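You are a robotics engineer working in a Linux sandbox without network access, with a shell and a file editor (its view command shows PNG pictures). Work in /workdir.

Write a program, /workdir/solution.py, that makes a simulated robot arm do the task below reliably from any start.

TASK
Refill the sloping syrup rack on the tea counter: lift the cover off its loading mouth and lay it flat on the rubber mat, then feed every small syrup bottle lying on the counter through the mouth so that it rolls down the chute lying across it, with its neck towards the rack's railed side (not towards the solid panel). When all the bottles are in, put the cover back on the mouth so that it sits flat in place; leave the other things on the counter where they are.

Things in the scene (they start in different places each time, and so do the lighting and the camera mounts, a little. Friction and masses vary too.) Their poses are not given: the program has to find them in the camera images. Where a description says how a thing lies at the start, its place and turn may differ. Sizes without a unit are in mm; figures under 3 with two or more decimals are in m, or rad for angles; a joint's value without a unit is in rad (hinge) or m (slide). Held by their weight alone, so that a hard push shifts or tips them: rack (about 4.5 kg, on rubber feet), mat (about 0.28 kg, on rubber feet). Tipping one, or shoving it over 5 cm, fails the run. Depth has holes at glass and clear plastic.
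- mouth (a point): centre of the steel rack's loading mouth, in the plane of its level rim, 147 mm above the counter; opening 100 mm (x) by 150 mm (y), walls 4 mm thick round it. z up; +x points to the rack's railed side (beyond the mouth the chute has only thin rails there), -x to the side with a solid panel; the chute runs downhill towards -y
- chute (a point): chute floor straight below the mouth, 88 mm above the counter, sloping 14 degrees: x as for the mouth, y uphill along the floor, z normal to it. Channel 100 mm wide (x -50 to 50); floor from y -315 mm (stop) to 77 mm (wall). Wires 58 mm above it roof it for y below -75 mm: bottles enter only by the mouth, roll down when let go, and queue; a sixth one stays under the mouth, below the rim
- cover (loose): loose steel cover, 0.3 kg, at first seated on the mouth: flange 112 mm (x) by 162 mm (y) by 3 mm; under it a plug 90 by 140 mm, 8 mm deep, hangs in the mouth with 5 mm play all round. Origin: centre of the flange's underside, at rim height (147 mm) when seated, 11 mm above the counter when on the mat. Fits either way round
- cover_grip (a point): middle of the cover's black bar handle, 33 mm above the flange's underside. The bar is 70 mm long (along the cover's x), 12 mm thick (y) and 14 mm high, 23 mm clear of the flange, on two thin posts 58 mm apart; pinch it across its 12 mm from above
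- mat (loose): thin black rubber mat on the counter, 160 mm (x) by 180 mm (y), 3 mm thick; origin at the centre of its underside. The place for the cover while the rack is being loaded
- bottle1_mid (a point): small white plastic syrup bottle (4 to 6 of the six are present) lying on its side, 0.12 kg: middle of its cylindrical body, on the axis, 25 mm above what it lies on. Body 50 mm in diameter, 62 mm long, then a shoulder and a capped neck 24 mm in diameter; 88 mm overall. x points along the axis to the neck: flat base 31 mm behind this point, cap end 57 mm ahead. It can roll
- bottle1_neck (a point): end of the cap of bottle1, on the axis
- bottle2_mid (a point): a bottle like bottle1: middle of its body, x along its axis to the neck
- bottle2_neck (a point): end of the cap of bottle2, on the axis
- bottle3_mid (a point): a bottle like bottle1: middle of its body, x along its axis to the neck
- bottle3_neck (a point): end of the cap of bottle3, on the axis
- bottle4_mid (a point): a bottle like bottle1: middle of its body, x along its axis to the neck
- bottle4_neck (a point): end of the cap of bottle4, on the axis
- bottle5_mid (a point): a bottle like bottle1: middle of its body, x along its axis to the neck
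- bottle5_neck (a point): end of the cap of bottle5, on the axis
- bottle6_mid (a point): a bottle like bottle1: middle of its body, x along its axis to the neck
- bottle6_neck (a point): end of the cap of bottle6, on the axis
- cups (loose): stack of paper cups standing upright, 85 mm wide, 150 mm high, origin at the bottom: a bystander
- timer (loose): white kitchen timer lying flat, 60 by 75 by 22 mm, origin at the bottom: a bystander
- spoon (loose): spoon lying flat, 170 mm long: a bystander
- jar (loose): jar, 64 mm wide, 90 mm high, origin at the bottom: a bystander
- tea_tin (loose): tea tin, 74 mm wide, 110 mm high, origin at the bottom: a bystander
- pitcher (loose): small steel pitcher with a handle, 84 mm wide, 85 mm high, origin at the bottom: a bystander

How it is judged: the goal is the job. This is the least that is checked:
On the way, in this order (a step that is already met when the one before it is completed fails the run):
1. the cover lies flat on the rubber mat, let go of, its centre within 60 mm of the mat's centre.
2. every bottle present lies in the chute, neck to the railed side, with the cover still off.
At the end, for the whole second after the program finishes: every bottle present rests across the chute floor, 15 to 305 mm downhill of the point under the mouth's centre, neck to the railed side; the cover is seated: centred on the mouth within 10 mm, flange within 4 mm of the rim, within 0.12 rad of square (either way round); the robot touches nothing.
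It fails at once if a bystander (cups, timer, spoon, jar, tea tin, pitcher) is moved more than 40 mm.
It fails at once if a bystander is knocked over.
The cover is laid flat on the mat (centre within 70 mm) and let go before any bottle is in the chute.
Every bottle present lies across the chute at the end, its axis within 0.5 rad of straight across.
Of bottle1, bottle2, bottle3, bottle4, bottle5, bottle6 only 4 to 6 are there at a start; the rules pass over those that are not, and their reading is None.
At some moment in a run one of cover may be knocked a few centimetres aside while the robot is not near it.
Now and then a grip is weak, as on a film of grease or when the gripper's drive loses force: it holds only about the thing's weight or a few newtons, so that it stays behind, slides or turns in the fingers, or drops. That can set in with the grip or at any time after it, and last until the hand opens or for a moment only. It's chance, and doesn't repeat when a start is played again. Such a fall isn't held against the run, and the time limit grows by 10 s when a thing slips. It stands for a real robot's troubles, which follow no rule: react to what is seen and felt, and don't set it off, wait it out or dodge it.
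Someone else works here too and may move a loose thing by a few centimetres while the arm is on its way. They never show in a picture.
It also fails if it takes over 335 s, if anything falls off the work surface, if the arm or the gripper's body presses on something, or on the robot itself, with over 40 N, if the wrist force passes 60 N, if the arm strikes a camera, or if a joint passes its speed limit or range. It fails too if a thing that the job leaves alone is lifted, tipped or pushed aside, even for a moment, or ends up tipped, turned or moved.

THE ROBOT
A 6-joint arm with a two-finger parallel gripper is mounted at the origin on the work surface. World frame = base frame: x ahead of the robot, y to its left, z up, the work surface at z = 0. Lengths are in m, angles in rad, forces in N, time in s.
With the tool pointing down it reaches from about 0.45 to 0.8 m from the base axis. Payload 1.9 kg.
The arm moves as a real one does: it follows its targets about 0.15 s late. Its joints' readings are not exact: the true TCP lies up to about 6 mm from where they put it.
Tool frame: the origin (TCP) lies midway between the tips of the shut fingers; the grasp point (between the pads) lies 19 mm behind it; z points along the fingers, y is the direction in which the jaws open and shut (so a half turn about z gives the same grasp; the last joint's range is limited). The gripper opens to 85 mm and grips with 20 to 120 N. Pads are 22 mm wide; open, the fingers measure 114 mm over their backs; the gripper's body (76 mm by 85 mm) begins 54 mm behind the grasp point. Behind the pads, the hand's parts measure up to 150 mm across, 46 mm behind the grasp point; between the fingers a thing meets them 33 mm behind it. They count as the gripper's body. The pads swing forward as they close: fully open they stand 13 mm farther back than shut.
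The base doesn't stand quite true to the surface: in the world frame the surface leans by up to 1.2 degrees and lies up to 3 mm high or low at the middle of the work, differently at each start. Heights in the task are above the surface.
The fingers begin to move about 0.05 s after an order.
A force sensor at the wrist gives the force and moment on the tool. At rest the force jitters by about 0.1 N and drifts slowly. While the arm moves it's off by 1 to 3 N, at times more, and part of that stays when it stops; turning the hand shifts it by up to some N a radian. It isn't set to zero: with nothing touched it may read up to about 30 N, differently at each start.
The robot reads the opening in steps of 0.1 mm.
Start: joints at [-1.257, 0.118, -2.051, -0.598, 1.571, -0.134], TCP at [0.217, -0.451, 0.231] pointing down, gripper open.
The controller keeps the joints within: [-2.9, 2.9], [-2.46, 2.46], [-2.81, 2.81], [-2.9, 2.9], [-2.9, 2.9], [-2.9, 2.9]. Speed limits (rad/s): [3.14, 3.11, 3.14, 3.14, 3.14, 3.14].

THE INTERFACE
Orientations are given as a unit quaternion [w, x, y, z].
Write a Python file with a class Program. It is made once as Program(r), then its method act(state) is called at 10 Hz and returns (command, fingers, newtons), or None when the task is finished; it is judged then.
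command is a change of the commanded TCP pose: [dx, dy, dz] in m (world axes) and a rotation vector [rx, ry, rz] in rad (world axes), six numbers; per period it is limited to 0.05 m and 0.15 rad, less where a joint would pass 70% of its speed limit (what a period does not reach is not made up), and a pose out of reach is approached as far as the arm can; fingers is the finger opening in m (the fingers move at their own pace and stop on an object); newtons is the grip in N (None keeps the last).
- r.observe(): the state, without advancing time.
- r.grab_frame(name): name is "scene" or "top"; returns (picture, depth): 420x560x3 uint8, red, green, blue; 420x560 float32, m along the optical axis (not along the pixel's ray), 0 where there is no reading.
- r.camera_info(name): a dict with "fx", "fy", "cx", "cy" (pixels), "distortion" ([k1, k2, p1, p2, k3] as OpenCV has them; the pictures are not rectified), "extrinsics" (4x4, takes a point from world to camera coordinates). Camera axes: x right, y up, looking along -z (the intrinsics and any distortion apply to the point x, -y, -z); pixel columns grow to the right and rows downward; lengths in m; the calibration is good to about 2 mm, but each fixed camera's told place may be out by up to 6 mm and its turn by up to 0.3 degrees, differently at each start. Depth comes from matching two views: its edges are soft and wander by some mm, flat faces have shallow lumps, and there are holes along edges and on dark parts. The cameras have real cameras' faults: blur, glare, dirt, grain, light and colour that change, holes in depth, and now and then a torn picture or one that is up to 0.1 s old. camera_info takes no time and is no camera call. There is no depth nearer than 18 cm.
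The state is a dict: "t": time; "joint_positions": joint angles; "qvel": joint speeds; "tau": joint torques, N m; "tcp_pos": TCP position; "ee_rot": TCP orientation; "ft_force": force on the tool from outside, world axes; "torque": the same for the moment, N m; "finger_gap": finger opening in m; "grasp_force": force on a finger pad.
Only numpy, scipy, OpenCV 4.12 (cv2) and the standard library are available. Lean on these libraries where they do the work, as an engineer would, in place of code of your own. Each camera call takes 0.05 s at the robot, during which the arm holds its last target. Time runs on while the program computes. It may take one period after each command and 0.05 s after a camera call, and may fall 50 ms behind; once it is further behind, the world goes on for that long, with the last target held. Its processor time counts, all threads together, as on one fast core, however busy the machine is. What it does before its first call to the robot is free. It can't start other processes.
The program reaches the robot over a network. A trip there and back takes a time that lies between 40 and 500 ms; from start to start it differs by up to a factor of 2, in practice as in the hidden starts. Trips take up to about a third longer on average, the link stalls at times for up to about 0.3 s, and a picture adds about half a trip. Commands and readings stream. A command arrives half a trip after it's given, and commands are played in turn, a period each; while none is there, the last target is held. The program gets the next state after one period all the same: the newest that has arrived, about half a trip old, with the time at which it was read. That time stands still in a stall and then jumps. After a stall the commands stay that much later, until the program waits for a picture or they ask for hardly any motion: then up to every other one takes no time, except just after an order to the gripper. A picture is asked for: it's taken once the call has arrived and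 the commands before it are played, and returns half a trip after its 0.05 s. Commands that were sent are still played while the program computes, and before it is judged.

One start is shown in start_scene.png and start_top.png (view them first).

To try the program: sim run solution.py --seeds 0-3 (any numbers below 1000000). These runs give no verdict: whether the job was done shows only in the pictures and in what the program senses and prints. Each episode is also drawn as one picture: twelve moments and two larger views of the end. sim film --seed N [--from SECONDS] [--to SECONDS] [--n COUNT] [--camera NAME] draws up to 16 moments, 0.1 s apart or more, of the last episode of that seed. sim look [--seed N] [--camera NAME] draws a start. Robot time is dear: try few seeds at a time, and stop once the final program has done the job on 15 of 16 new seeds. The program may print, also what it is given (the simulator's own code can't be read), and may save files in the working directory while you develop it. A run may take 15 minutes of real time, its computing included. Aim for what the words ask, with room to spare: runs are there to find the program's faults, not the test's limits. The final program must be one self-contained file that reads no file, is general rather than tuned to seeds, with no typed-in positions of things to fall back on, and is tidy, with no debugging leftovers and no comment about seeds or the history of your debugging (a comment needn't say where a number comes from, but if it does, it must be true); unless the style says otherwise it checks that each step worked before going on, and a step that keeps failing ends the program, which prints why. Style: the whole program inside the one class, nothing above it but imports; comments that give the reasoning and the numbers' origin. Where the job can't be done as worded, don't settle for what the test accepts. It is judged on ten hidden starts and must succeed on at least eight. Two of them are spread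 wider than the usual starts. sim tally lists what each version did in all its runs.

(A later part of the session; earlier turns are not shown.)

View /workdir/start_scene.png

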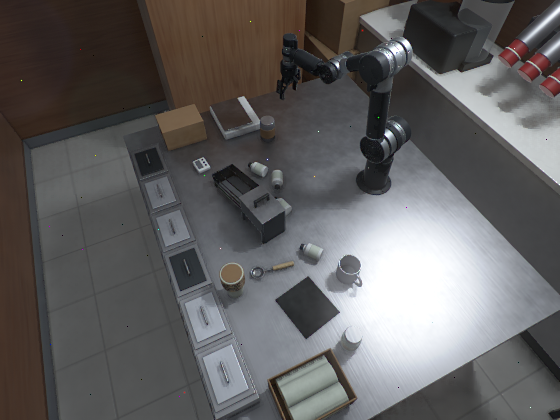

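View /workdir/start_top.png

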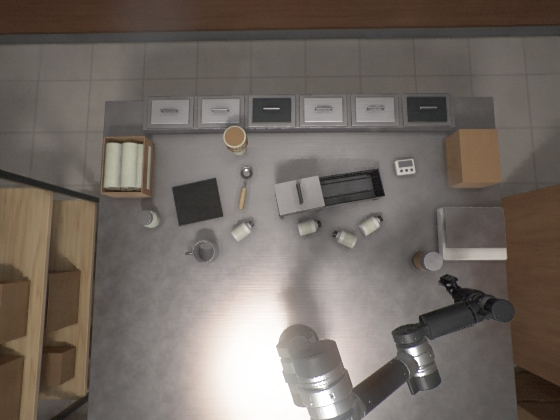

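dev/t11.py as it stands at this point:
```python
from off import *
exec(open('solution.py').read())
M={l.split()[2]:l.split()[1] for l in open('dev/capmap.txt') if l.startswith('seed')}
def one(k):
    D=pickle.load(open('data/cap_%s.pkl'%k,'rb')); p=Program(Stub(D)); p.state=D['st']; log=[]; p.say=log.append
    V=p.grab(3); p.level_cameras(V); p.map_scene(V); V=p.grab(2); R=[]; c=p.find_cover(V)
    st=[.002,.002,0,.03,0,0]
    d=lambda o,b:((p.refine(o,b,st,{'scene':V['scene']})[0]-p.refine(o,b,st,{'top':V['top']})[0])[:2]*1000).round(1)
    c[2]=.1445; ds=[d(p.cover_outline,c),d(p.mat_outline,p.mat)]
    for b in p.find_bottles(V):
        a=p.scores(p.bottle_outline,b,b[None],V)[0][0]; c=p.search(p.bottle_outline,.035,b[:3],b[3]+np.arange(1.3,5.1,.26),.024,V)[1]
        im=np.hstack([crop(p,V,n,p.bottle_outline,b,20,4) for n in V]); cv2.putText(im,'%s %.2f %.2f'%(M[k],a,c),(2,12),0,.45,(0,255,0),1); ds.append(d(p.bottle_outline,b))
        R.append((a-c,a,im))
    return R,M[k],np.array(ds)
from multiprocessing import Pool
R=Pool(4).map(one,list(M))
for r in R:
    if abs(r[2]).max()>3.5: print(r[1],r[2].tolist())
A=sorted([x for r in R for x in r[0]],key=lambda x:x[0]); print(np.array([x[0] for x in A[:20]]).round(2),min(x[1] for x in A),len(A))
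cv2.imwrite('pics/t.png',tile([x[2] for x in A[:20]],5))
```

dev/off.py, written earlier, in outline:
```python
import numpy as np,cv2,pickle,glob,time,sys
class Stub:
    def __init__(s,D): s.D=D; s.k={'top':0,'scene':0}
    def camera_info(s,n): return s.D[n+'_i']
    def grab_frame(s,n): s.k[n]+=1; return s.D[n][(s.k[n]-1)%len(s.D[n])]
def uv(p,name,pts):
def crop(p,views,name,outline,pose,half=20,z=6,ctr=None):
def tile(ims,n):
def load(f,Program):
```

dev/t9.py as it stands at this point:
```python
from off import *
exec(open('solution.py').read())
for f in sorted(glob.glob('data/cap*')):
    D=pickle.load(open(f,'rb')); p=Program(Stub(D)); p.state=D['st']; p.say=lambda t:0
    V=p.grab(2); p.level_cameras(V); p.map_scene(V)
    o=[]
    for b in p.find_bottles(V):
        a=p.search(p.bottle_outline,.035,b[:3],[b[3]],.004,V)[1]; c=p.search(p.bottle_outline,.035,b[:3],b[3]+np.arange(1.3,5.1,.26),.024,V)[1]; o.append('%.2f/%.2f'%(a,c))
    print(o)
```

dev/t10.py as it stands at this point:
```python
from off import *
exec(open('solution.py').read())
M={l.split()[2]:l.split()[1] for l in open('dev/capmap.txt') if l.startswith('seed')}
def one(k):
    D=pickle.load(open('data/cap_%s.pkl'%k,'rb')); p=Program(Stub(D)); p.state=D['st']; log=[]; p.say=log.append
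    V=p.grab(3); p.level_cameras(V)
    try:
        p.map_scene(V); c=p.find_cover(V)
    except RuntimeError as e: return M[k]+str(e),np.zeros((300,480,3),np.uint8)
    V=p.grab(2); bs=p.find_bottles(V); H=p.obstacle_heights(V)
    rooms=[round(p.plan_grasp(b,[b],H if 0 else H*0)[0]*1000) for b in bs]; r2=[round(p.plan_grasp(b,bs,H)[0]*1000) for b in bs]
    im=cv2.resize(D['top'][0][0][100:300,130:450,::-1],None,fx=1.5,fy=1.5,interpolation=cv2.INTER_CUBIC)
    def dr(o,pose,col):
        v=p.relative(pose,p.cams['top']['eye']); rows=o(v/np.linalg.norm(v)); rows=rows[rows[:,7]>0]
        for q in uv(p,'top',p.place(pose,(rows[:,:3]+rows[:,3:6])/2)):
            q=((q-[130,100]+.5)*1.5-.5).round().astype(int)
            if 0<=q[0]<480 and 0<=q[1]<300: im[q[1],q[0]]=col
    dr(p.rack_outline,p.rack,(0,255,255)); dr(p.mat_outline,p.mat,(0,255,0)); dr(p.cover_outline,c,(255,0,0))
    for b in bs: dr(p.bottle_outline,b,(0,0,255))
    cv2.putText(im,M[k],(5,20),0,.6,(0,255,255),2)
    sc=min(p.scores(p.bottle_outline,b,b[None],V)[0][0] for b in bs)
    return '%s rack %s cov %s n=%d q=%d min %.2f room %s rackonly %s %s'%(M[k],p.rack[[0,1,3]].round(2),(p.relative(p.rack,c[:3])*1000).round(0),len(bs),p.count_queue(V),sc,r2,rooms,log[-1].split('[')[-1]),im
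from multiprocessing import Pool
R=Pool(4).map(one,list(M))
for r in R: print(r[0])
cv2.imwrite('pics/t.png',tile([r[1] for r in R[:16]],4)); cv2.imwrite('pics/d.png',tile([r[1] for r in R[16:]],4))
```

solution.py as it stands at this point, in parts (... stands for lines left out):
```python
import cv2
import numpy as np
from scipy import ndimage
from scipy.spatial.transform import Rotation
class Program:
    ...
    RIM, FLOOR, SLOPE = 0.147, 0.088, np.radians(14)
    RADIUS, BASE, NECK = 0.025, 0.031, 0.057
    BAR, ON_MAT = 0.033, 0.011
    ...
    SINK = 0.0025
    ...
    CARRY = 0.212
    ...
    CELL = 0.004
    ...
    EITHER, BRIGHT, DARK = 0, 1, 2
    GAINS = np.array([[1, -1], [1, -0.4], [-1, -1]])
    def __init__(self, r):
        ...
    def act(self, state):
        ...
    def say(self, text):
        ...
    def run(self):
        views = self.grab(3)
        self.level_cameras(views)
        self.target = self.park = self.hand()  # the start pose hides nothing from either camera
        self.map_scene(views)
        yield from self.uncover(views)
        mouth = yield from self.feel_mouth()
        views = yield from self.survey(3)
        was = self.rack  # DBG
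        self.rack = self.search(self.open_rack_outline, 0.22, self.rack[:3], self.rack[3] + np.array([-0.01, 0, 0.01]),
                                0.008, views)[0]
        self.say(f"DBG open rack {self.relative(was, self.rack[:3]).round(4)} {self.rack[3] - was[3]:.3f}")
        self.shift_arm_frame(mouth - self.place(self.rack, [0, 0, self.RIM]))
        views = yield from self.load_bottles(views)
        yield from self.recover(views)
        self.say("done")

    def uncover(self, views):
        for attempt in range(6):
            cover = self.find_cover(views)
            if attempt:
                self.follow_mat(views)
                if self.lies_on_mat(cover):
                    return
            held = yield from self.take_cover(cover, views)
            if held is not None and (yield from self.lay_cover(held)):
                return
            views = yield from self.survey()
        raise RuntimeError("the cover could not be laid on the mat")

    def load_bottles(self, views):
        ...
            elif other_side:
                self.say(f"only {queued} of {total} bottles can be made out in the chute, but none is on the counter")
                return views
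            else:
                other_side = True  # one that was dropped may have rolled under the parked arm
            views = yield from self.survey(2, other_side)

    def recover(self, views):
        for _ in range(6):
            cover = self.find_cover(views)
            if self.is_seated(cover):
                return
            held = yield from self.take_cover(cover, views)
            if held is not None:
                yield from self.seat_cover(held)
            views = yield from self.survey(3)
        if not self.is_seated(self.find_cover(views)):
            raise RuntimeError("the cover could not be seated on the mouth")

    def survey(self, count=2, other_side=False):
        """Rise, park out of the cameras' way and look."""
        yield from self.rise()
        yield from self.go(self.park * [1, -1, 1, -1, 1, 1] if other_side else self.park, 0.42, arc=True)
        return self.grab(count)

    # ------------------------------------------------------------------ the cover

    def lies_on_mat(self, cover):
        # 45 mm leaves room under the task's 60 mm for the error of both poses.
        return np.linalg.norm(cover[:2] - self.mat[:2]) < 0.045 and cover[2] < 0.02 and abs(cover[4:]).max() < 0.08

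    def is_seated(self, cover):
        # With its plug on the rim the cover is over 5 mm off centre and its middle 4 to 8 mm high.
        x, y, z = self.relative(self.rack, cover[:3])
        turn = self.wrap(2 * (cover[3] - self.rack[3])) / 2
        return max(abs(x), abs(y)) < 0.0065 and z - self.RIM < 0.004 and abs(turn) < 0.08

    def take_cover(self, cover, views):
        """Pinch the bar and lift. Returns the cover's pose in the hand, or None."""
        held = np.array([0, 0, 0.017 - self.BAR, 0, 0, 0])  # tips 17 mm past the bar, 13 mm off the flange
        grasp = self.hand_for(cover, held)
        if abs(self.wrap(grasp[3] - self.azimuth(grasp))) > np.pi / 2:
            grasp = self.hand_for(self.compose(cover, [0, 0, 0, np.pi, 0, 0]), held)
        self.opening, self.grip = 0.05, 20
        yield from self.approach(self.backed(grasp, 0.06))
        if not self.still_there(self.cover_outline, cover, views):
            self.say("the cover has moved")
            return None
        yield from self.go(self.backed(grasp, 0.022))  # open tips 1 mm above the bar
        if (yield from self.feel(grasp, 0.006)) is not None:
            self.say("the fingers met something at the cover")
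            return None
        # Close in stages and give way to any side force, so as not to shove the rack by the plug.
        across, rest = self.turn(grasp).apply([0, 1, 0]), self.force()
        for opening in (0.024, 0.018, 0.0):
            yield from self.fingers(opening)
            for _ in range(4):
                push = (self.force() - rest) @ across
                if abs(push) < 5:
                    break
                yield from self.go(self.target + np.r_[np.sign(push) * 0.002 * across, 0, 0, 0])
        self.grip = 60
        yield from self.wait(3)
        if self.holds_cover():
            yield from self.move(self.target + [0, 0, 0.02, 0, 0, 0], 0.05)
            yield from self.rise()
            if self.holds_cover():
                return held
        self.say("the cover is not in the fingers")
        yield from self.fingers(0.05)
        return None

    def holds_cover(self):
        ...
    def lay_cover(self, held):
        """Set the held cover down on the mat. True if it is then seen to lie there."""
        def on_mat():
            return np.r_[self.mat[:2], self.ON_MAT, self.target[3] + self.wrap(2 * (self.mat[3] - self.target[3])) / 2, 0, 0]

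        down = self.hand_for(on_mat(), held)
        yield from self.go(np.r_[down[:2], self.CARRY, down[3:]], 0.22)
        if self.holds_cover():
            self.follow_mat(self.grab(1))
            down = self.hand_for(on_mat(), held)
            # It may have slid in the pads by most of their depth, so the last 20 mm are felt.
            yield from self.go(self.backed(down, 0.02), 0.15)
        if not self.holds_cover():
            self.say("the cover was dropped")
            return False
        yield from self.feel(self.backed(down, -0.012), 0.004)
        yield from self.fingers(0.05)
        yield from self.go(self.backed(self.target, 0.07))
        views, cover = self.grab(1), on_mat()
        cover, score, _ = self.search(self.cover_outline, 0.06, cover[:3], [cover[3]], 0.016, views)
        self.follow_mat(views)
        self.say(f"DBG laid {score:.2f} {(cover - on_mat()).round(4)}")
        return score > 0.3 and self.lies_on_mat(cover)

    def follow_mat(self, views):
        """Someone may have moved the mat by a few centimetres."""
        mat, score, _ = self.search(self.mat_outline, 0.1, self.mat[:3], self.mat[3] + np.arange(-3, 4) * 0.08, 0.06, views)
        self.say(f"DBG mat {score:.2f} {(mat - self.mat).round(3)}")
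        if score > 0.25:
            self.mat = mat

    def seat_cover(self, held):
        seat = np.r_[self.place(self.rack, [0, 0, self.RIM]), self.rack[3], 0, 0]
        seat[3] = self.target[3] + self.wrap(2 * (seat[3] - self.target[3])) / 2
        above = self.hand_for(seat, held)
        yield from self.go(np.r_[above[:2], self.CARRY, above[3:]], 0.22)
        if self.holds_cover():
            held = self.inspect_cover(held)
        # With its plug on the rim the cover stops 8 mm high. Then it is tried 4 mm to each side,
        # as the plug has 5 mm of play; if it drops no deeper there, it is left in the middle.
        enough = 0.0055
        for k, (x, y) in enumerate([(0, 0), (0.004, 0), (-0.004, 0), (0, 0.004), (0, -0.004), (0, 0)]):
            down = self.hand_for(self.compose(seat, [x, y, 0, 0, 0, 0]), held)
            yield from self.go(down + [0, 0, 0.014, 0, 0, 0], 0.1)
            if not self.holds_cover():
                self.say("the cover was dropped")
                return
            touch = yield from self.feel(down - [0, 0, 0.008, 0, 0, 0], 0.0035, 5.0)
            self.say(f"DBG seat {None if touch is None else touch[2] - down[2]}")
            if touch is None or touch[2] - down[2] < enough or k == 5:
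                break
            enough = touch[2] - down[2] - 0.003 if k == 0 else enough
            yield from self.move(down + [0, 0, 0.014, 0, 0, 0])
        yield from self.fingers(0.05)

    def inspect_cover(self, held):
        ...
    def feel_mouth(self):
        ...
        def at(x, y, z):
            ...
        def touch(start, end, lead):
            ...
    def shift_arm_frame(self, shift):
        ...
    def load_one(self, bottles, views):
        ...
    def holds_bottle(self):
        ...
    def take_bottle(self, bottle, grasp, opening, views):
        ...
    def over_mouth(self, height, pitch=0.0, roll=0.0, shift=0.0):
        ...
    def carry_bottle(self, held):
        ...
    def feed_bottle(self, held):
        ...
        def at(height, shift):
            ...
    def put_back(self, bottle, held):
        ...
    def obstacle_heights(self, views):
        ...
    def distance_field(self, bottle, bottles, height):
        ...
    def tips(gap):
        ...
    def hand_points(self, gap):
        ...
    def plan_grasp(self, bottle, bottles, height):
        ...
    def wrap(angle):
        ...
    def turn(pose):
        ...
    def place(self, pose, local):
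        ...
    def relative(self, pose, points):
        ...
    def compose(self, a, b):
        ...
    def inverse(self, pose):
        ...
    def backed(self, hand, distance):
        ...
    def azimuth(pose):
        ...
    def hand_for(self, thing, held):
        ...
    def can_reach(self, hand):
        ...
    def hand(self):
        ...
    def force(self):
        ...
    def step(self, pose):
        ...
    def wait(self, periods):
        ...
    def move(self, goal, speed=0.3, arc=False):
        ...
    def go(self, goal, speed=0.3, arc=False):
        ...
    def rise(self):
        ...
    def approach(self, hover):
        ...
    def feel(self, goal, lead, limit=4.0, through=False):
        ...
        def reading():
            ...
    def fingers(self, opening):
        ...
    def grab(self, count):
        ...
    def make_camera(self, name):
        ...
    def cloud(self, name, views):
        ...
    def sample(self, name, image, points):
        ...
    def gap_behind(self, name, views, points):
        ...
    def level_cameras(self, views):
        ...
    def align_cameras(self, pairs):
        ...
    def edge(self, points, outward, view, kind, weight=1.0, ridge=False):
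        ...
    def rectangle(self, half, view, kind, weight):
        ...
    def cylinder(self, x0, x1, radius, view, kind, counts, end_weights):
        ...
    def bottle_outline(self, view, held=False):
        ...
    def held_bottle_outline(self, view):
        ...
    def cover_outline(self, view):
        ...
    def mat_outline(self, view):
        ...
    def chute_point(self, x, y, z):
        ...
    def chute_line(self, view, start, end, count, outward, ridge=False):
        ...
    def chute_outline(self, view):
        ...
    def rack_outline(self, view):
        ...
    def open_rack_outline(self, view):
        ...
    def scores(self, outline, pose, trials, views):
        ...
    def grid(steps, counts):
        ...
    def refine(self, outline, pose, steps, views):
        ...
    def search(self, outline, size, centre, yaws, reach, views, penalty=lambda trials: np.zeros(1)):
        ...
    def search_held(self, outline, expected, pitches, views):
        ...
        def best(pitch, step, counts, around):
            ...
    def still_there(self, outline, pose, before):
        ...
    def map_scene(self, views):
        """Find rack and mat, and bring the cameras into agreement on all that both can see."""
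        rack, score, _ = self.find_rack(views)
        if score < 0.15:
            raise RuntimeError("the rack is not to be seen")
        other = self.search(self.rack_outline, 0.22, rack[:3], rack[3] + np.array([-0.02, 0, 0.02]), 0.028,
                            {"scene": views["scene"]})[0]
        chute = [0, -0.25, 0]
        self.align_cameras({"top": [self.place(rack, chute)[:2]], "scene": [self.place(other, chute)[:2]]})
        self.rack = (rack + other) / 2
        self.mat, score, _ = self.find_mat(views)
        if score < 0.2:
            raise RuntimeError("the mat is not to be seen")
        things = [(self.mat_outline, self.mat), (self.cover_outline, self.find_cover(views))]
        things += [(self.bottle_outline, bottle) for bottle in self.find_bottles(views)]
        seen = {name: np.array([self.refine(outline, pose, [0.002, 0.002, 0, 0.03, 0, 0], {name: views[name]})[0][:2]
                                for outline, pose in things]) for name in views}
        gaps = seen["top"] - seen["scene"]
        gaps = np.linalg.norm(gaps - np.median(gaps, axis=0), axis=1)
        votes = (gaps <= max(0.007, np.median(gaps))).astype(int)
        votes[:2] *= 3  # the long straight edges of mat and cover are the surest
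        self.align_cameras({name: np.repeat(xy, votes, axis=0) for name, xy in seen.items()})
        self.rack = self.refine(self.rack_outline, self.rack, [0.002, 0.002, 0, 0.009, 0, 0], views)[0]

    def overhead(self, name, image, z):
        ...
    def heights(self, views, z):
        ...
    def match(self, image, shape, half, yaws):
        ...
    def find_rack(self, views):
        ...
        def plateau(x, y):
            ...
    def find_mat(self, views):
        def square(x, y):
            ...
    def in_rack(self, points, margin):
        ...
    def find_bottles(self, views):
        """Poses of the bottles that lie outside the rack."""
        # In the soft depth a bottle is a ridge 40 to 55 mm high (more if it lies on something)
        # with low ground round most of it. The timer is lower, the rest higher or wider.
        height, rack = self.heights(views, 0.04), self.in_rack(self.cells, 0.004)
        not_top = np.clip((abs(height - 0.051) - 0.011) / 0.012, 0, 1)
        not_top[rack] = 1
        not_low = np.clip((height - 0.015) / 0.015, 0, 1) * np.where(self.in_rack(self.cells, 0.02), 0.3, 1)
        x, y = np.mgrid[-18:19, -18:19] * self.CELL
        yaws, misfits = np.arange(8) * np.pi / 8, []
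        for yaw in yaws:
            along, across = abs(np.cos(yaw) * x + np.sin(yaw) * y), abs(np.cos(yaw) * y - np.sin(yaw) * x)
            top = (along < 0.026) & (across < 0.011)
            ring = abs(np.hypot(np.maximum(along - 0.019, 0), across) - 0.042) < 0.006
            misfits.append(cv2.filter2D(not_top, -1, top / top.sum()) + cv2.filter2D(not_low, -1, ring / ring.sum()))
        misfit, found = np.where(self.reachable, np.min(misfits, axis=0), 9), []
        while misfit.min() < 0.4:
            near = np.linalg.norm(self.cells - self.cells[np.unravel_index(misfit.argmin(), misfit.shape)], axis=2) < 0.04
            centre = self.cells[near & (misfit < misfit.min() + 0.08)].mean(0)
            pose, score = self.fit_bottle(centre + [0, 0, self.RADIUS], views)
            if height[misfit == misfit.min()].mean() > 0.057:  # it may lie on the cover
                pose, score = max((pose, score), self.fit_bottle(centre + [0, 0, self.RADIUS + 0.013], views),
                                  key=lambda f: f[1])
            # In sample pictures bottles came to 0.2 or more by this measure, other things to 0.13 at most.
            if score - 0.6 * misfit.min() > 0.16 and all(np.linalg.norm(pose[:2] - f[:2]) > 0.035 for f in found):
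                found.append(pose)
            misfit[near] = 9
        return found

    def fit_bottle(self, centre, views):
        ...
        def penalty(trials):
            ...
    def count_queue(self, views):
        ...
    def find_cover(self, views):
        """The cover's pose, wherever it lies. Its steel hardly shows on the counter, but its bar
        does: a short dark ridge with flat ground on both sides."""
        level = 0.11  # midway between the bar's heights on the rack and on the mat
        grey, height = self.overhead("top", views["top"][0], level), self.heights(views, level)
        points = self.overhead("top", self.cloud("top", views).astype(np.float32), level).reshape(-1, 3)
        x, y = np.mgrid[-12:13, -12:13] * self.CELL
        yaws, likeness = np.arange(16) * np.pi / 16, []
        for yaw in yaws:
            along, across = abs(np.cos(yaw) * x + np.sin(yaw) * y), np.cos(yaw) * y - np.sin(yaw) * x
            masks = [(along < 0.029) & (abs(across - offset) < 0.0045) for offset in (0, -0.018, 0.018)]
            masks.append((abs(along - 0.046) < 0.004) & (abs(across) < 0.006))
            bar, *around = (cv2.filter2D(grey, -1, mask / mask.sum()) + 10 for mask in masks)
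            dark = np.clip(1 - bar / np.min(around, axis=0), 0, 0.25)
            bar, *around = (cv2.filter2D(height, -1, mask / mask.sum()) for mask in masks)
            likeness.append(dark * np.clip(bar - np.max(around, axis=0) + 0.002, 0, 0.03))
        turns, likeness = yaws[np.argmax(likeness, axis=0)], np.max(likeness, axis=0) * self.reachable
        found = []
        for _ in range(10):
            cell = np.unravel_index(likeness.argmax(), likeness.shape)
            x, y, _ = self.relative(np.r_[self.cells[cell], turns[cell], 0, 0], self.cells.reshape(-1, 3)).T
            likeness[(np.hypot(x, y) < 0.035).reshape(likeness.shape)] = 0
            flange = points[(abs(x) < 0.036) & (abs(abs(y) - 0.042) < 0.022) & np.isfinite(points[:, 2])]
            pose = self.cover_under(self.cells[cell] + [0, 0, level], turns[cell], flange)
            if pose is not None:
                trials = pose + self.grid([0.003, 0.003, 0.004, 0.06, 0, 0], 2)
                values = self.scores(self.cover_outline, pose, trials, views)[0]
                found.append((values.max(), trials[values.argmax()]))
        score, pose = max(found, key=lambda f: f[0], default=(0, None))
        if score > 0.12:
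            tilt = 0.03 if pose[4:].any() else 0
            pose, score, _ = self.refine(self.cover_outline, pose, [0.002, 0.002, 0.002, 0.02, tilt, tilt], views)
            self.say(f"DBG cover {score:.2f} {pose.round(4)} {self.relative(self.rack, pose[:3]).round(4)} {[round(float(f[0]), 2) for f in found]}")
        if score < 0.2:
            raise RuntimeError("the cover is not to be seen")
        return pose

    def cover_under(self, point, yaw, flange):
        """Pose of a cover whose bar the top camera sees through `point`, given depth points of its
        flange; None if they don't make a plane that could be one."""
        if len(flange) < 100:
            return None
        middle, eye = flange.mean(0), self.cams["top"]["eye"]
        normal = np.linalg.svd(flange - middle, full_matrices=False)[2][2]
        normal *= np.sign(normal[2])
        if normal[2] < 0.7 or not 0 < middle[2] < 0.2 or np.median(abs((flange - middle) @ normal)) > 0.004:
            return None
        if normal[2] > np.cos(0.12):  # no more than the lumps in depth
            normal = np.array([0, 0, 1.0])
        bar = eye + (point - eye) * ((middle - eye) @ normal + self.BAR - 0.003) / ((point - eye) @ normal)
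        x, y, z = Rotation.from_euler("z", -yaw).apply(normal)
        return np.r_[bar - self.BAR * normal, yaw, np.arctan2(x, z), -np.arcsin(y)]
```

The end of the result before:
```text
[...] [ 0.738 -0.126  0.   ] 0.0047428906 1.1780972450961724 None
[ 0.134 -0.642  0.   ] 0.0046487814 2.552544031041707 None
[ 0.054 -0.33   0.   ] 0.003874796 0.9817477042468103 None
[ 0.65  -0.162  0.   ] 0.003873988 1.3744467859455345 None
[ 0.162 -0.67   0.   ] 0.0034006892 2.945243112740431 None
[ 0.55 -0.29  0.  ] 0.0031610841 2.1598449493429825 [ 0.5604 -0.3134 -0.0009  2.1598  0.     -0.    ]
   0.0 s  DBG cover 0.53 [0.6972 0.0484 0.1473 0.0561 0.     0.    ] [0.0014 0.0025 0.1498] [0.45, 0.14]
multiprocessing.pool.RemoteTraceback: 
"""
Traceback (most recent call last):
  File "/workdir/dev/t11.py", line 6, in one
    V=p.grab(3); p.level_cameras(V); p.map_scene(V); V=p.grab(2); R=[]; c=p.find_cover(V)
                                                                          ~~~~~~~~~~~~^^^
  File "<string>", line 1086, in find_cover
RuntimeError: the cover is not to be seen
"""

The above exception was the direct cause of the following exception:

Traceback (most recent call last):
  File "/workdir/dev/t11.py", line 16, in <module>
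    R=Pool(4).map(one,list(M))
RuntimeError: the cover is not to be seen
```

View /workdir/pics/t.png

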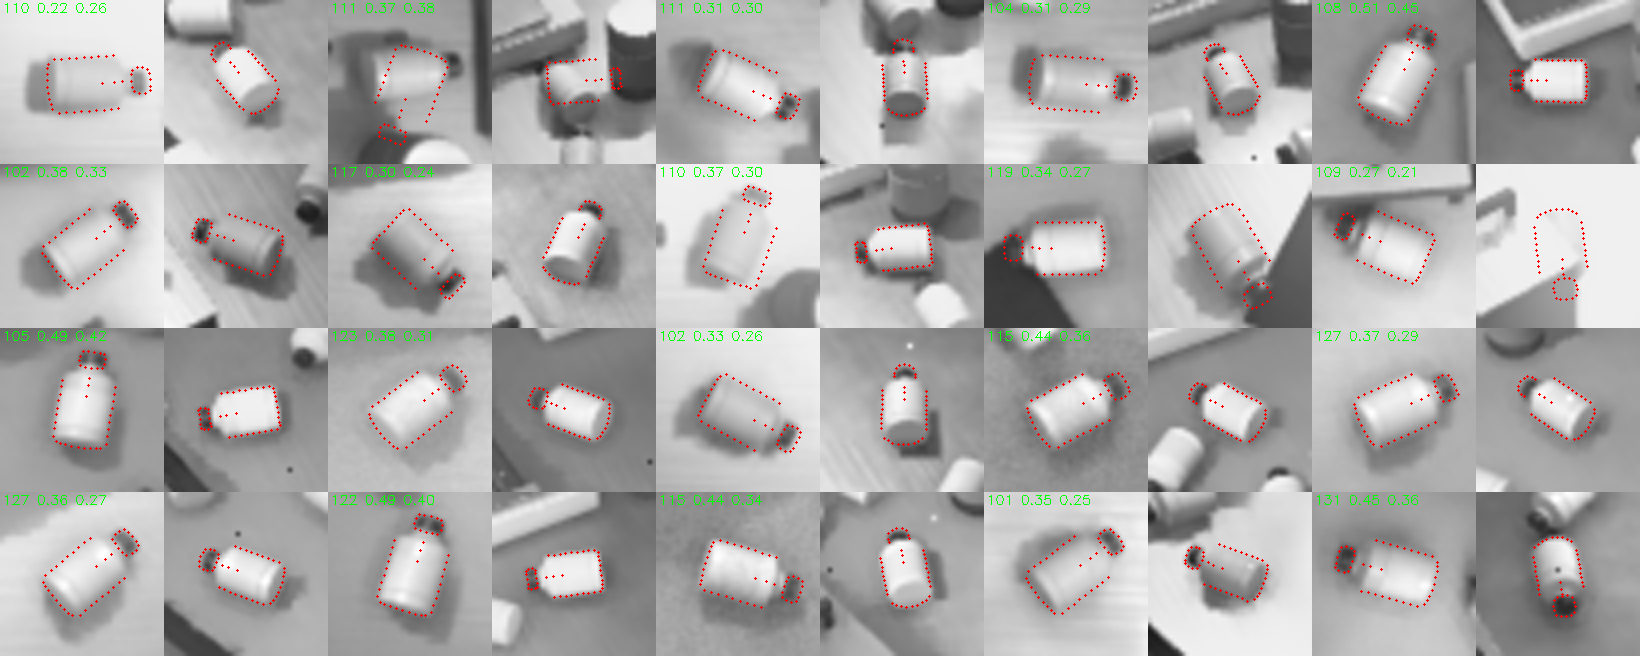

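```bash
cd /workdir; python3 - <<'E'
s=open('solution.py').read()
def rep(a,b):
    global s
    assert s.count(a)==1,(a,s.count(a)); s=s.replace(a,b)
rep("> 0.16 and all","> 0.11 and all"); rep("came to 0.2 or more by this measure, other things to 0.13 at most.","came to 0.19 or more by this measure, other things to 0.04 at most.")
a=s.index("        turns, likeness = yaws[");b=s.index("    def cover_under(")
s=s[:a]+'''        turns = yaws[np.argmax(likeness, axis=0)]
        likeness = np.max(likeness, axis=0) * self.reachable * (ndimage.maximum_filter(height, 9) < 0.25)  # not the arm
        guesses = [self.compose(self.rack, [0, 0, self.RIM, 0, 0, 0]), self.mat + [0, 0, self.ON_MAT, 0, 0, 0]]
        for _ in range(10):
            cell = np.unravel_index(likeness.argmax(), likeness.shape)
            x, y, _ = self.relative(np.r_[self.cells[cell], turns[cell], 0, 0], self.cells.reshape(-1, 3)).T
            likeness[(np.hypot(x, y) < 0.035).reshape(likeness.shape)] = 0
            flange = points[(abs(x) < 0.03) & (abs(abs(y) - 0.04) < 0.02) & np.isfinite(points[:, 2])]
            guesses.append(self.cover_under(self.cells[cell] + [0, 0, level], turns[cell], flange))
        best, offsets = (0.2, None), self.grid([0.004, 0.003, 0.004, 0.06, 0, 0], [4, 2, 2, 2, 0, 0])
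        for pose in (pose for pose in guesses if pose is not None):
            trials = pose + np.c_[self.turn(pose).apply(offsets[:, :3]), offsets[:, 3:]]
            values = self.scores(self.cover_outline, pose, trials, views)[0]
            if values.max() > best[0] - 0.05:
                tilt = 0.03 if pose[4:].any() else 0
                pose, score, _ = self.refine(self.cover_outline, trials[values.argmax()],
                                             [0.002, 0.002, 0.002, 0.02, tilt, tilt], views)
                # The bare mat and the open mouth have edges too, but no bar standing above a flange.
                x, y = np.mgrid[-2:3, -1:2].reshape(2, -1) * [[0.012], [0.045]]
                behind = self.gap_behind("top", views, self.place(pose, np.c_[x, y, np.full(15, 0.003)]))
                flat, bar = behind[y != 0], behind[y == 0]
                if score > best[0] and np.mean(abs(flat) > 0.012) < 0.4 and np.mean(bar > -0.008) < 0.5:
                    best = (score, pose)
        self.say(f"DBG cover {best[0]:.2f} {None if best[1] is None else (best[1].round(4), self.relative(self.rack, best[1][:3]).round(4))}")
        return best[1]

'''+s[b:]
rep('''        if len(flange) < 100:
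            return None
        middle, eye = flange.mean(0), self.cams["top"]["eye"]
        normal = np.linalg.svd(flange - middle, full_matrices=False)[2][2]
        normal *= np.sign(normal[2])
        if normal[2] < 0.7 or not 0 < middle[2] < 0.2 or np.median(abs((flange - middle) @ normal)) > 0.004:
            return None
''','''        if len(flange) < 100:
            return None
        error, eye = abs(flange[:, 2] - np.median(flange[:, 2])), self.cams["top"]["eye"]
        for _ in range(3):  # on the best three quarters, since some points may have fallen off its edge
            kept = flange[error <= np.quantile(error, 0.75)]
            middle = kept.mean(0)
            normal = np.linalg.svd(kept - middle, full_matrices=False)[2][2]
            error = abs((flange - middle) @ normal)
        normal *= np.sign(normal[2])
        if normal[2] < 0.7 or not 0 < middle[2] < 0.2 or np.median(error) > 0.003:
            return None
''')
rep("np.cos(0.12):  # no more","np.cos(0.15):  # no more")
rep('''"""The cover's pose, wherever it lies. Its steel''','''"""The cover's pose, wherever it lies, or None. Its steel''')
rep('''        things = [(self.mat_outline, self.mat), (self.cover_outline, self.find_cover(views))]
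''','''        cover = self.find_cover(views)
        things = [(self.mat_outline, self.mat)] + ([] if cover is None else [(self.cover_outline, cover)])
''')
rep("        votes[:2] *= 3 ","        votes[:1 if cover is None else 2] *= 3 ")
rep('''            cover = self.find_cover(views)
            if attempt:''','''            cover, views = yield from self.locate_cover(views)
            if attempt:''')
a=s.index("    def recover(");b=s.index("    def survey(")
s=s[:a]+'''    def replace_cover(self, views):
        for _ in range(6):
            cover, views = yield from self.locate_cover(views)
            if self.is_seated(cover):
                return
            held = yield from self.take_cover(cover, views)
            if held is not None:
                yield from self.seat_cover(held)
            views = yield from self.survey(3)
        raise RuntimeError("the cover could not be seated on the mouth")

    def locate_cover(self, views):
        """The cover's pose and the views that show it; if these don't, it looks again from both sides."""
        cover = self.find_cover(views)
        for other_side in (False, True):
            if cover is None:
                views = yield from self.survey(3, other_side)
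                cover = self.find_cover(views)
        if cover is None:
            raise RuntimeError("the cover is not to be seen")
        return cover, views

'''+s[b:]
rep("self.recover(views)","self.replace_cover(views)")
open('solution.py','w').write(s)
E
sed -i "s/,log\[-1\].split('\[')\[-1\])/,log[-1][10:14])/; s/rackonly %s %s/%.0s %s/" dev/t10.py;  OMP_NUM_THREADS=1 python3 dev/t10.py | awk '{printf "%s | ", $0; if(NR%2==0) print ""}';  OMP_NUM_THREADS=1 python3 dev/t11.py | tail -1
cat > dev/t9.py <<'E'
from off import *
exec(open('solution.py').read())
for f in sorted(glob.glob('data/run_*.pkl')):
    p,G,T,use=load(f,Program); o=[]; p.say=lambda t:o.append(t[10:14])
    for i,g in enumerate(G):
        if i and g[1]['tcp_pos'][1]<-.42 and g[1]['tcp_pos'][0]<.25:
            V=use(i); t=time.process_time(); c=p.find_cover(V); o.append('None' if c is None else str((c[[0,1,2,4,5]]*1000).round().astype(int).tolist()))
    print(' '.join(o),time.process_time()-t)
E
OMP_NUM_THREADS=1 python3 dev/t9.py
```

View /workdir/pics/t.png

```text
100 rack [ 0.64  0.04 -0.04] cov [  2.   1. 147.] n=6 q=0 min 0.39 room [12, 12, 12, 10, 12, 10]  0.47 | 101 rack [0.56 0.09 0.16] cov [ -1.   4. 149.] n=4 q=0 min 0.35 room [12, 12, 12, 12]  0.50 | 
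102 rack [0.7  0.05 0.06] cov [  1.   2. 149.] n=4 q=0 min 0.33 room [12, 12, 12, 12]  0.53 | 103 rack [0.66 0.08 0.26] cov [  2.  -1. 146.] n=4 q=0 min 0.44 room [12, 12, 12, 11]  0.46 | 
104 rack [0.6  0.01 0.  ] cov [ -1.   3. 148.] n=6 q=0 min 0.31 room [12, 11, 12, 11, 12, 12]  0.54 | 105 rack [ 0.67 -0.02  0.13] cov [ -0.   2. 147.] n=5 q=0 min 0.43 room [12, 12, 11, 12, 12]  0.44 | 
106 rack [ 0.66 -0.09  0.11] cov [  2.  -1. 148.] n=4 q=0 min 0.41 room [11, 11, 12, 11]  0.37 | 107 rack [ 0.61 -0.06  0.22] cov [  2.  -1. 147.] n=6 q=0 min 0.40 room [10, 12, 12, 12, 11, 12]  0.47 | 
108 rack [0.69 0.04 0.07] cov [ -1.   1. 147.] n=5 q=0 min 0.37 room [11, 12, 11, 12, 12]  0.46 | 109 rack [0.56 0.08 0.07] cov [  1.   3. 151.] n=4 q=0 min 0.27 room [11, 12, 12, 3]  0.45 | 
110 rack [ 0.55 -0.04  0.13] cov [  1.   4. 151.] n=5 q=0 min 0.22 room [11, 12, 12, 5, 11]  0.46 | 111 rack [ 0.61 -0.03  0.19] cov [  3.   1. 149.] n=4 q=0 min 0.30 room [12, 10, 12, 12]  0.54 | 
112 rack [ 0.58 -0.05 -0.05] cov [ -2.   2. 147.] n=6 q=0 min 0.49 room [12, 8, 12, 11, 12, 12]  0.45 | 113 rack [0.63 0.03 0.18] cov [  2.   5. 148.] n=4 q=0 min 0.46 room [12, 11, 12, 12]  0.43 | 
114 rack [ 0.66 -0.1   0.2 ] cov [  1.   1. 146.] n=6 q=0 min 0.42 room [12, 12, 12, 12, 12, 11]  0.42 | 115 rack [ 0.6  -0.1   0.24] cov [ -2.   1. 148.] n=6 q=0 min 0.40 room [12, 11, 12, 12, 12, 12]  0.41 | 
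116 rack [0.57 0.14 0.29] cov [  1.   2. 146.] n=5 q=0 min 0.39 room [12, 12, 12, 12, 12]  0.44 | 117 rack [0.7  0.02 0.08] cov [  1.   2. 150.] n=4 q=0 min 0.30 room [12, 12, 12, 12]  0.58 | 
118 rack [0.7  0.01 0.03] cov [  1.  -1. 148.] n=4 q=0 min 0.37 room [12, 8, 10, 12]  0.42 | 119 rack [0.61 0.13 0.  ] cov [  1.   2. 147.] n=4 q=0 min 0.33 room [12, 12, 12, 12]  0.47 | 
120 rack [ 0.59 -0.01  0.18] cov [  1.   3. 148.] n=5 q=0 min 0.38 room [12, 10, 12, 12, 11]  0.51 | 121 rack [0.63 0.07 0.16] cov [  2.   3. 146.] n=6 q=0 min 0.44 room [12, 12, 12, 12, 11, 12]  0.45 | 
122 rack [ 0.7  -0.07  0.02] cov [  1.  -2. 146.] n=5 q=0 min 0.44 room [11, 12, 12, 8, 12]  0.47 | 123 rack [ 0.7  -0.13  0.01] cov [ -1.   4. 149.] n=5 q=0 min 0.38 room [12, 12, 12, 11, 12]  0.33 | 
124 rack [0.57 0.03 0.21] cov [  2.   4. 148.] n=5 q=0 min 0.33 room [12, 12, 12, 12, 12]  0.47 | 125 rack [ 0.66 -0.1   0.02] cov [ -0.   4. 150.] n=6 q=0 min 0.32 room [12, 12, 12, 12, 12, 12]  0.41 | 
126 rack [0.57 0.08 0.29] cov [ -2.   0. 146.] n=6 q=0 min 0.45 room [12, 12, 12, 10, 12, 10]  0.46 | 127 rack [0.64 0.06 0.27] cov [  0.   3. 147.] n=4 q=0 min 0.36 room [12, 12, 12, 12]  0.41 | 
128 rack [ 0.68 -0.01  0.11] cov [ -0.   3. 149.] n=4 q=0 min 0.36 room [12, 12, 12, 11]  0.42 | 129 rack [ 0.63 -0.02  0.27] cov [  2.   5. 150.] n=4 q=0 min 0.34 room [11, 12, 12, 12]  0.50 | 
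130 rack [ 0.6  -0.14  0.09] cov [  1.   3. 149.] n=4 q=0 min 0.45 room [12, 11, 11, 12]  0.37 | 131 rack [ 0.7  -0.1   0.03] cov [  2.   5. 150.] n=4 q=0 min 0.40 room [12, 12, 12, 12]  0.51 | 
[-0.04 -0.03  0.01  0.02  0.06  0.06  0.06  0.06  0.07  0.07  0.07  0.07  0.07  0.08  0.08  0.09  0.09  0.09  0.09  0.09] 0.21968385683717284 154
0.46 [617, 2, 144, 0, 0] 0.59 [474, 286, 8, 0, 0] 0.59 [475, 286, 9, 0, 0] 0.59 [474, 286, 8, 0, 0] 0.59 [474, 286, 8, 0, 0] 0.59 [474, 286, 8, 0, 0] 0.44 [617, 3, 144, 0, 0] 0.6155845539999998
0.20 None 0.20 None 0.20 None 0.20 None 0.20 None 0.41 [525, 121, 142, 0, 0] 0.40 [526, 124, 143, 0, 0] 0.40 [527, 129, 143, 0, 0] 0.5415735860000002
0.20 None 0.20 None 0.20 None 0.44 [544, 446, 10, 0, 0] 0.20 None 0.46 [700, 114, 142, 0, 0] 0.5251138140000009
0.20 None 0.52 [627, 398, 12, 0, 0] 0.52 [627, 398, 12, 0, 0] 0.23 [600, 409, 10, 0, 0] 0.52 [627, 398, 11, 0, 0] 0.20 None 0.20 None 0.38 [520, -15, 142, 0, 0] 0.5708097789999975
0.49 [452, 355, 10, 0, 0] 0.49 [452, 355, 10, 0, 0] 0.49 [452, 355, 10, 0, 0] 0.49 [452, 355, 10, 0, 0] 0.49 [452, 355, 10, 0, 0] 0.49 [452, 355, 10, 0, 0] 0.49 [452, 355, 10, 0, 0] 0.49 [452, 355, 10, 0, 0] 0.5753173019999984
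0.45 [593, 308, 12, 0, 0] 0.44 [593, 308, 12, 0, 0] 0.44 [593, 308, 12, 0, 0] 0.43 [593, 308, 11, 0, 0] 0.44 [593, 308, 11, 0, 0] 0.43 [636, -4, 146, 0, 0] 0.6096980989999992
```

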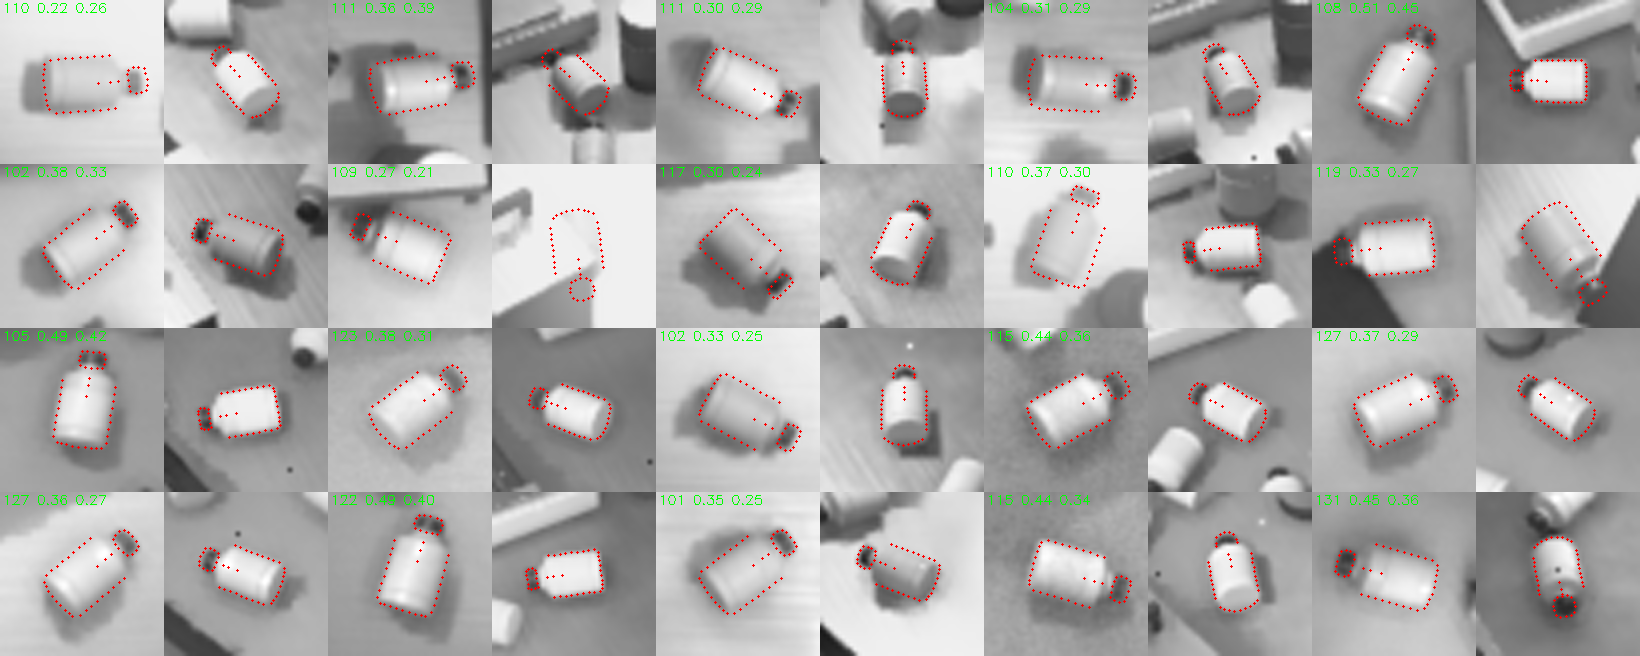

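```bash
cd /workdir; python3 - <<'E'
s=open('solution.py').read()
def rep(a,b):
    global s
    assert s.count(a)==1,(a,s.count(a)); s=s.replace(a,b)
rep('''np.c_[x, y, np.full(15, 0.003)]))
                flat, bar = behind[y != 0], behind[y == 0]
                if score > best[0] and np.mean(abs(flat) > 0.012) < 0.4 and np.mean(bar > -0.008) < 0.5:''','''np.c_[x, y, np.where(y, 0.003, self.BAR)]))
                flat, bar = behind[y != 0], behind[y == 0]
                self.say(f"DBG cand {score:.2f} {np.nanmedian(flat):.3f} {np.nanmedian(bar):.3f}")
                if score > best[0] and np.mean(abs(flat) > 0.014) < 0.5 and np.mean(bar > 0.026) < 0.5:''')
a=s.index("    def is_seated(");b=s.index("    def take_cover(")
s=s[:a]+'''    def is_seated(self, cover, felt):
        """With its plug on the rim the cover is over 5 mm off centre and its middle 4 to 8 mm high.
        That is near what the cameras can tell, so they get 2 mm more if it was `felt` to go in."""
        x, y, _ = self.relative(self.rack, cover[:3])
        turn, slack = self.wrap(2 * (cover[3] - self.rack[3])) / 2, 0.002 * felt
        return max(abs(x), abs(y)) < 0.006 + slack and cover[2] - self.seated_z < 0.0035 + slack and abs(turn) < 0.09

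'''+s[b:]
rep('''        for _ in range(6):
            cover, views = yield from self.locate_cover(views)
            if self.is_seated(cover):
                return
            held = yield from self.take_cover(cover, views)
            if held is not None:
                yield from self.seat_cover(held)
''','''        felt = False
        for _ in range(6):
            cover, views = yield from self.locate_cover(views)
            if self.is_seated(cover, felt):
                return
            held = yield from self.take_cover(cover, views)
            felt = held is not None and (yield from self.seat_cover(held))
''')
rep('''    def seat_cover(self, held):
''','''    def seat_cover(self, held):
        """Set the held cover on the mouth. True if its plug was felt to go in."""
''')
rep('''                self.say("the cover was dropped")
                return
''','''                self.say("the cover was dropped")
                return False
''')
rep('''            yield from self.move(down + [0, 0, 0.014, 0, 0, 0])
        yield from self.fingers(0.05)
''','''            yield from self.move(down + [0, 0, 0.014, 0, 0, 0])
        yield from self.fingers(0.05)
        return k < 5
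''')
rep('''                self.follow_mat(views)
                if self.lies_on_mat(cover):
                    return
''','''                self.follow_mat(views)
                if self.lies_on_mat(cover):
                    return
            else:  # how high a seated cover looks to these cameras; they are out by up to 4 mm
                self.seated_z = self.rack[2] + self.RIM + np.clip(cover[2] - self.rack[2] - self.RIM, -0.001, 0.004)
''')
open('solution.py','w').write(s)
E
sed -i 's/p.say=lambda t:o.append(t\[10:14\])/p.say=lambda t:o.append(t[9:]) if "cand" in t else 0/' dev/t9.py; OMP_NUM_THREADS=1 python3 dev/t9.py; OMP_NUM_THREADS=1 python3 dev/t10.py | grep -c "n="
```

```text
0.46 -0.001 0.006 0.46 -0.001 0.005 [617, 2, 144, 0, 0] 0.16 0.057 0.089 0.59 -0.003 0.003 0.59 -0.003 0.003 [474, 286, 8, 0, 0] 0.16 0.055 0.088 0.59 -0.003 0.002 0.59 -0.003 0.002 [475, 286, 9, 0, 0] 0.17 0.056 0.087 0.59 -0.004 0.003 0.59 -0.004 0.003 [474, 286, 8, 0, 0] 0.16 0.055 0.087 0.59 -0.003 0.002 0.59 -0.003 0.002 [474, 286, 8, 0, 0] 0.16 0.057 0.091 0.59 -0.003 0.004 0.59 -0.003 0.004 [474, 286, 8, 0, 0] 0.44 -0.000 0.003 0.44 -0.001 0.003 [617, 3, 144, 0, 0] 0.5826469789999997
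0.20 0.055 0.083 0.24 0.004 0.001 0.25 0.004 0.011 0.47 -0.001 0.010 [536, 343, 11, 0, 0] 0.20 0.059 0.088 0.47 -0.000 0.013 [536, 343, 11, 0, 0] 0.20 0.062 0.090 0.47 0.000 0.008 [536, 343, 11, 0, 0] 0.20 0.055 0.085 0.47 -0.002 0.009 [536, 343, 11, 0, 0] 0.19 0.066 0.096 0.47 -0.000 0.009 [536, 343, 11, 0, 0] 0.41 -0.001 0.003 0.41 -0.001 0.003 [525, 121, 142, 0, 0] 0.40 -0.001 0.001 0.40 -0.000 0.001 [526, 124, 143, 0, 0] 0.40 -0.001 0.002 0.40 -0.001 0.002 [527, 129, 143, 0, 0] 0.5696583079999993
0.19 0.058 0.085 0.21 0.020 0.050 0.26 0.002 -0.002 0.45 0.000 0.003 [544, 446, 11, 0, 0] 0.19 0.056 0.083 0.20 -0.008 0.020 0.45 0.002 0.006 [544, 446, 11, 0, 0] 0.18 0.057 0.083 0.21 0.021 0.051 0.44 0.000 0.004 [544, 446, 11, 0, 0] 0.19 0.057 0.084 0.21 0.023 0.052 0.44 -0.000 0.003 [544, 446, 10, 0, 0] 0.19 0.058 0.085 0.21 0.022 0.053 0.44 -0.000 0.004 [544, 446, 10, 0, 0] 0.46 -0.002 -0.001 0.46 -0.002 -0.000 [700, 114, 142, 0, 0] 0.5890491539999996
0.57 0.003 0.005 0.57 0.003 0.005 [582, 428, 12, 0, 0] 0.23 -0.001 0.005 0.23 0.011 0.005 0.52 -0.001 0.003 [627, 398, 12, 0, 0] 0.23 -0.003 0.003 0.52 -0.001 0.004 [627, 398, 12, 0, 0] 0.23 -0.002 0.003 0.52 -0.000 0.004 [627, 398, 11, 0, 0] 0.23 -0.002 0.004 0.52 -0.002 0.002 [627, 398, 11, 0, 0] 0.23 -0.003 0.007 0.52 -0.001 0.005 [627, 398, 12, 0, 0] 0.20 0.052 0.081 0.23 -0.002 0.003 0.52 -0.000 0.003 [627, 398, 12, 0, 0] 0.38 -0.004 -0.003 0.38 -0.003 -0.003 [520, -15, 142, 0, 0] 0.616708795000001
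0.21 -0.006 0.004 0.27 0.002 -0.002 0.49 -0.001 0.008 [452, 355, 10, 0, 0] 0.22 -0.006 0.008 0.49 -0.002 0.008 [452, 355, 10, 0, 0] 0.21 -0.006 0.012 0.49 -0.001 0.007 [452, 355, 10, 0, 0] 0.15 0.061 0.097 0.22 -0.005 0.027 0.49 -0.002 0.006 [452, 355, 10, 0, 0] 0.15 0.060 0.095 0.22 -0.006 0.007 0.49 -0.002 0.007 [452, 355, 10, 0, 0] 0.15 0.060 0.095 0.21 -0.005 0.011 0.49 -0.001 0.011 [452, 355, 10, 0, 0] 0.25 0.057 0.091 0.22 -0.005 0.002 0.49 0.000 0.005 [452, 355, 10, 0, 0] 0.22 -0.005 0.006 0.49 -0.001 0.007 [452, 355, 10, 0, 0] 0.5463018810000015
0.17 0.058 0.087 0.45 0.002 0.006 [593, 308, 12, 0, 0] 0.16 0.062 0.087 0.44 0.003 0.007 [593, 308, 12, 0, 0] 0.17 0.058 0.087 0.44 0.004 0.009 [593, 308, 12, 0, 0] 0.17 0.062 0.090 0.43 0.002 0.008 [593, 308, 11, 0, 0] 0.16 0.058 0.086 0.44 0.002 0.009 [593, 308, 11, 0, 0] 0.43 0.002 0.003 0.43 0.002 0.003 [636, -4, 146, 0, 0] 0.5773117039999995
32
```

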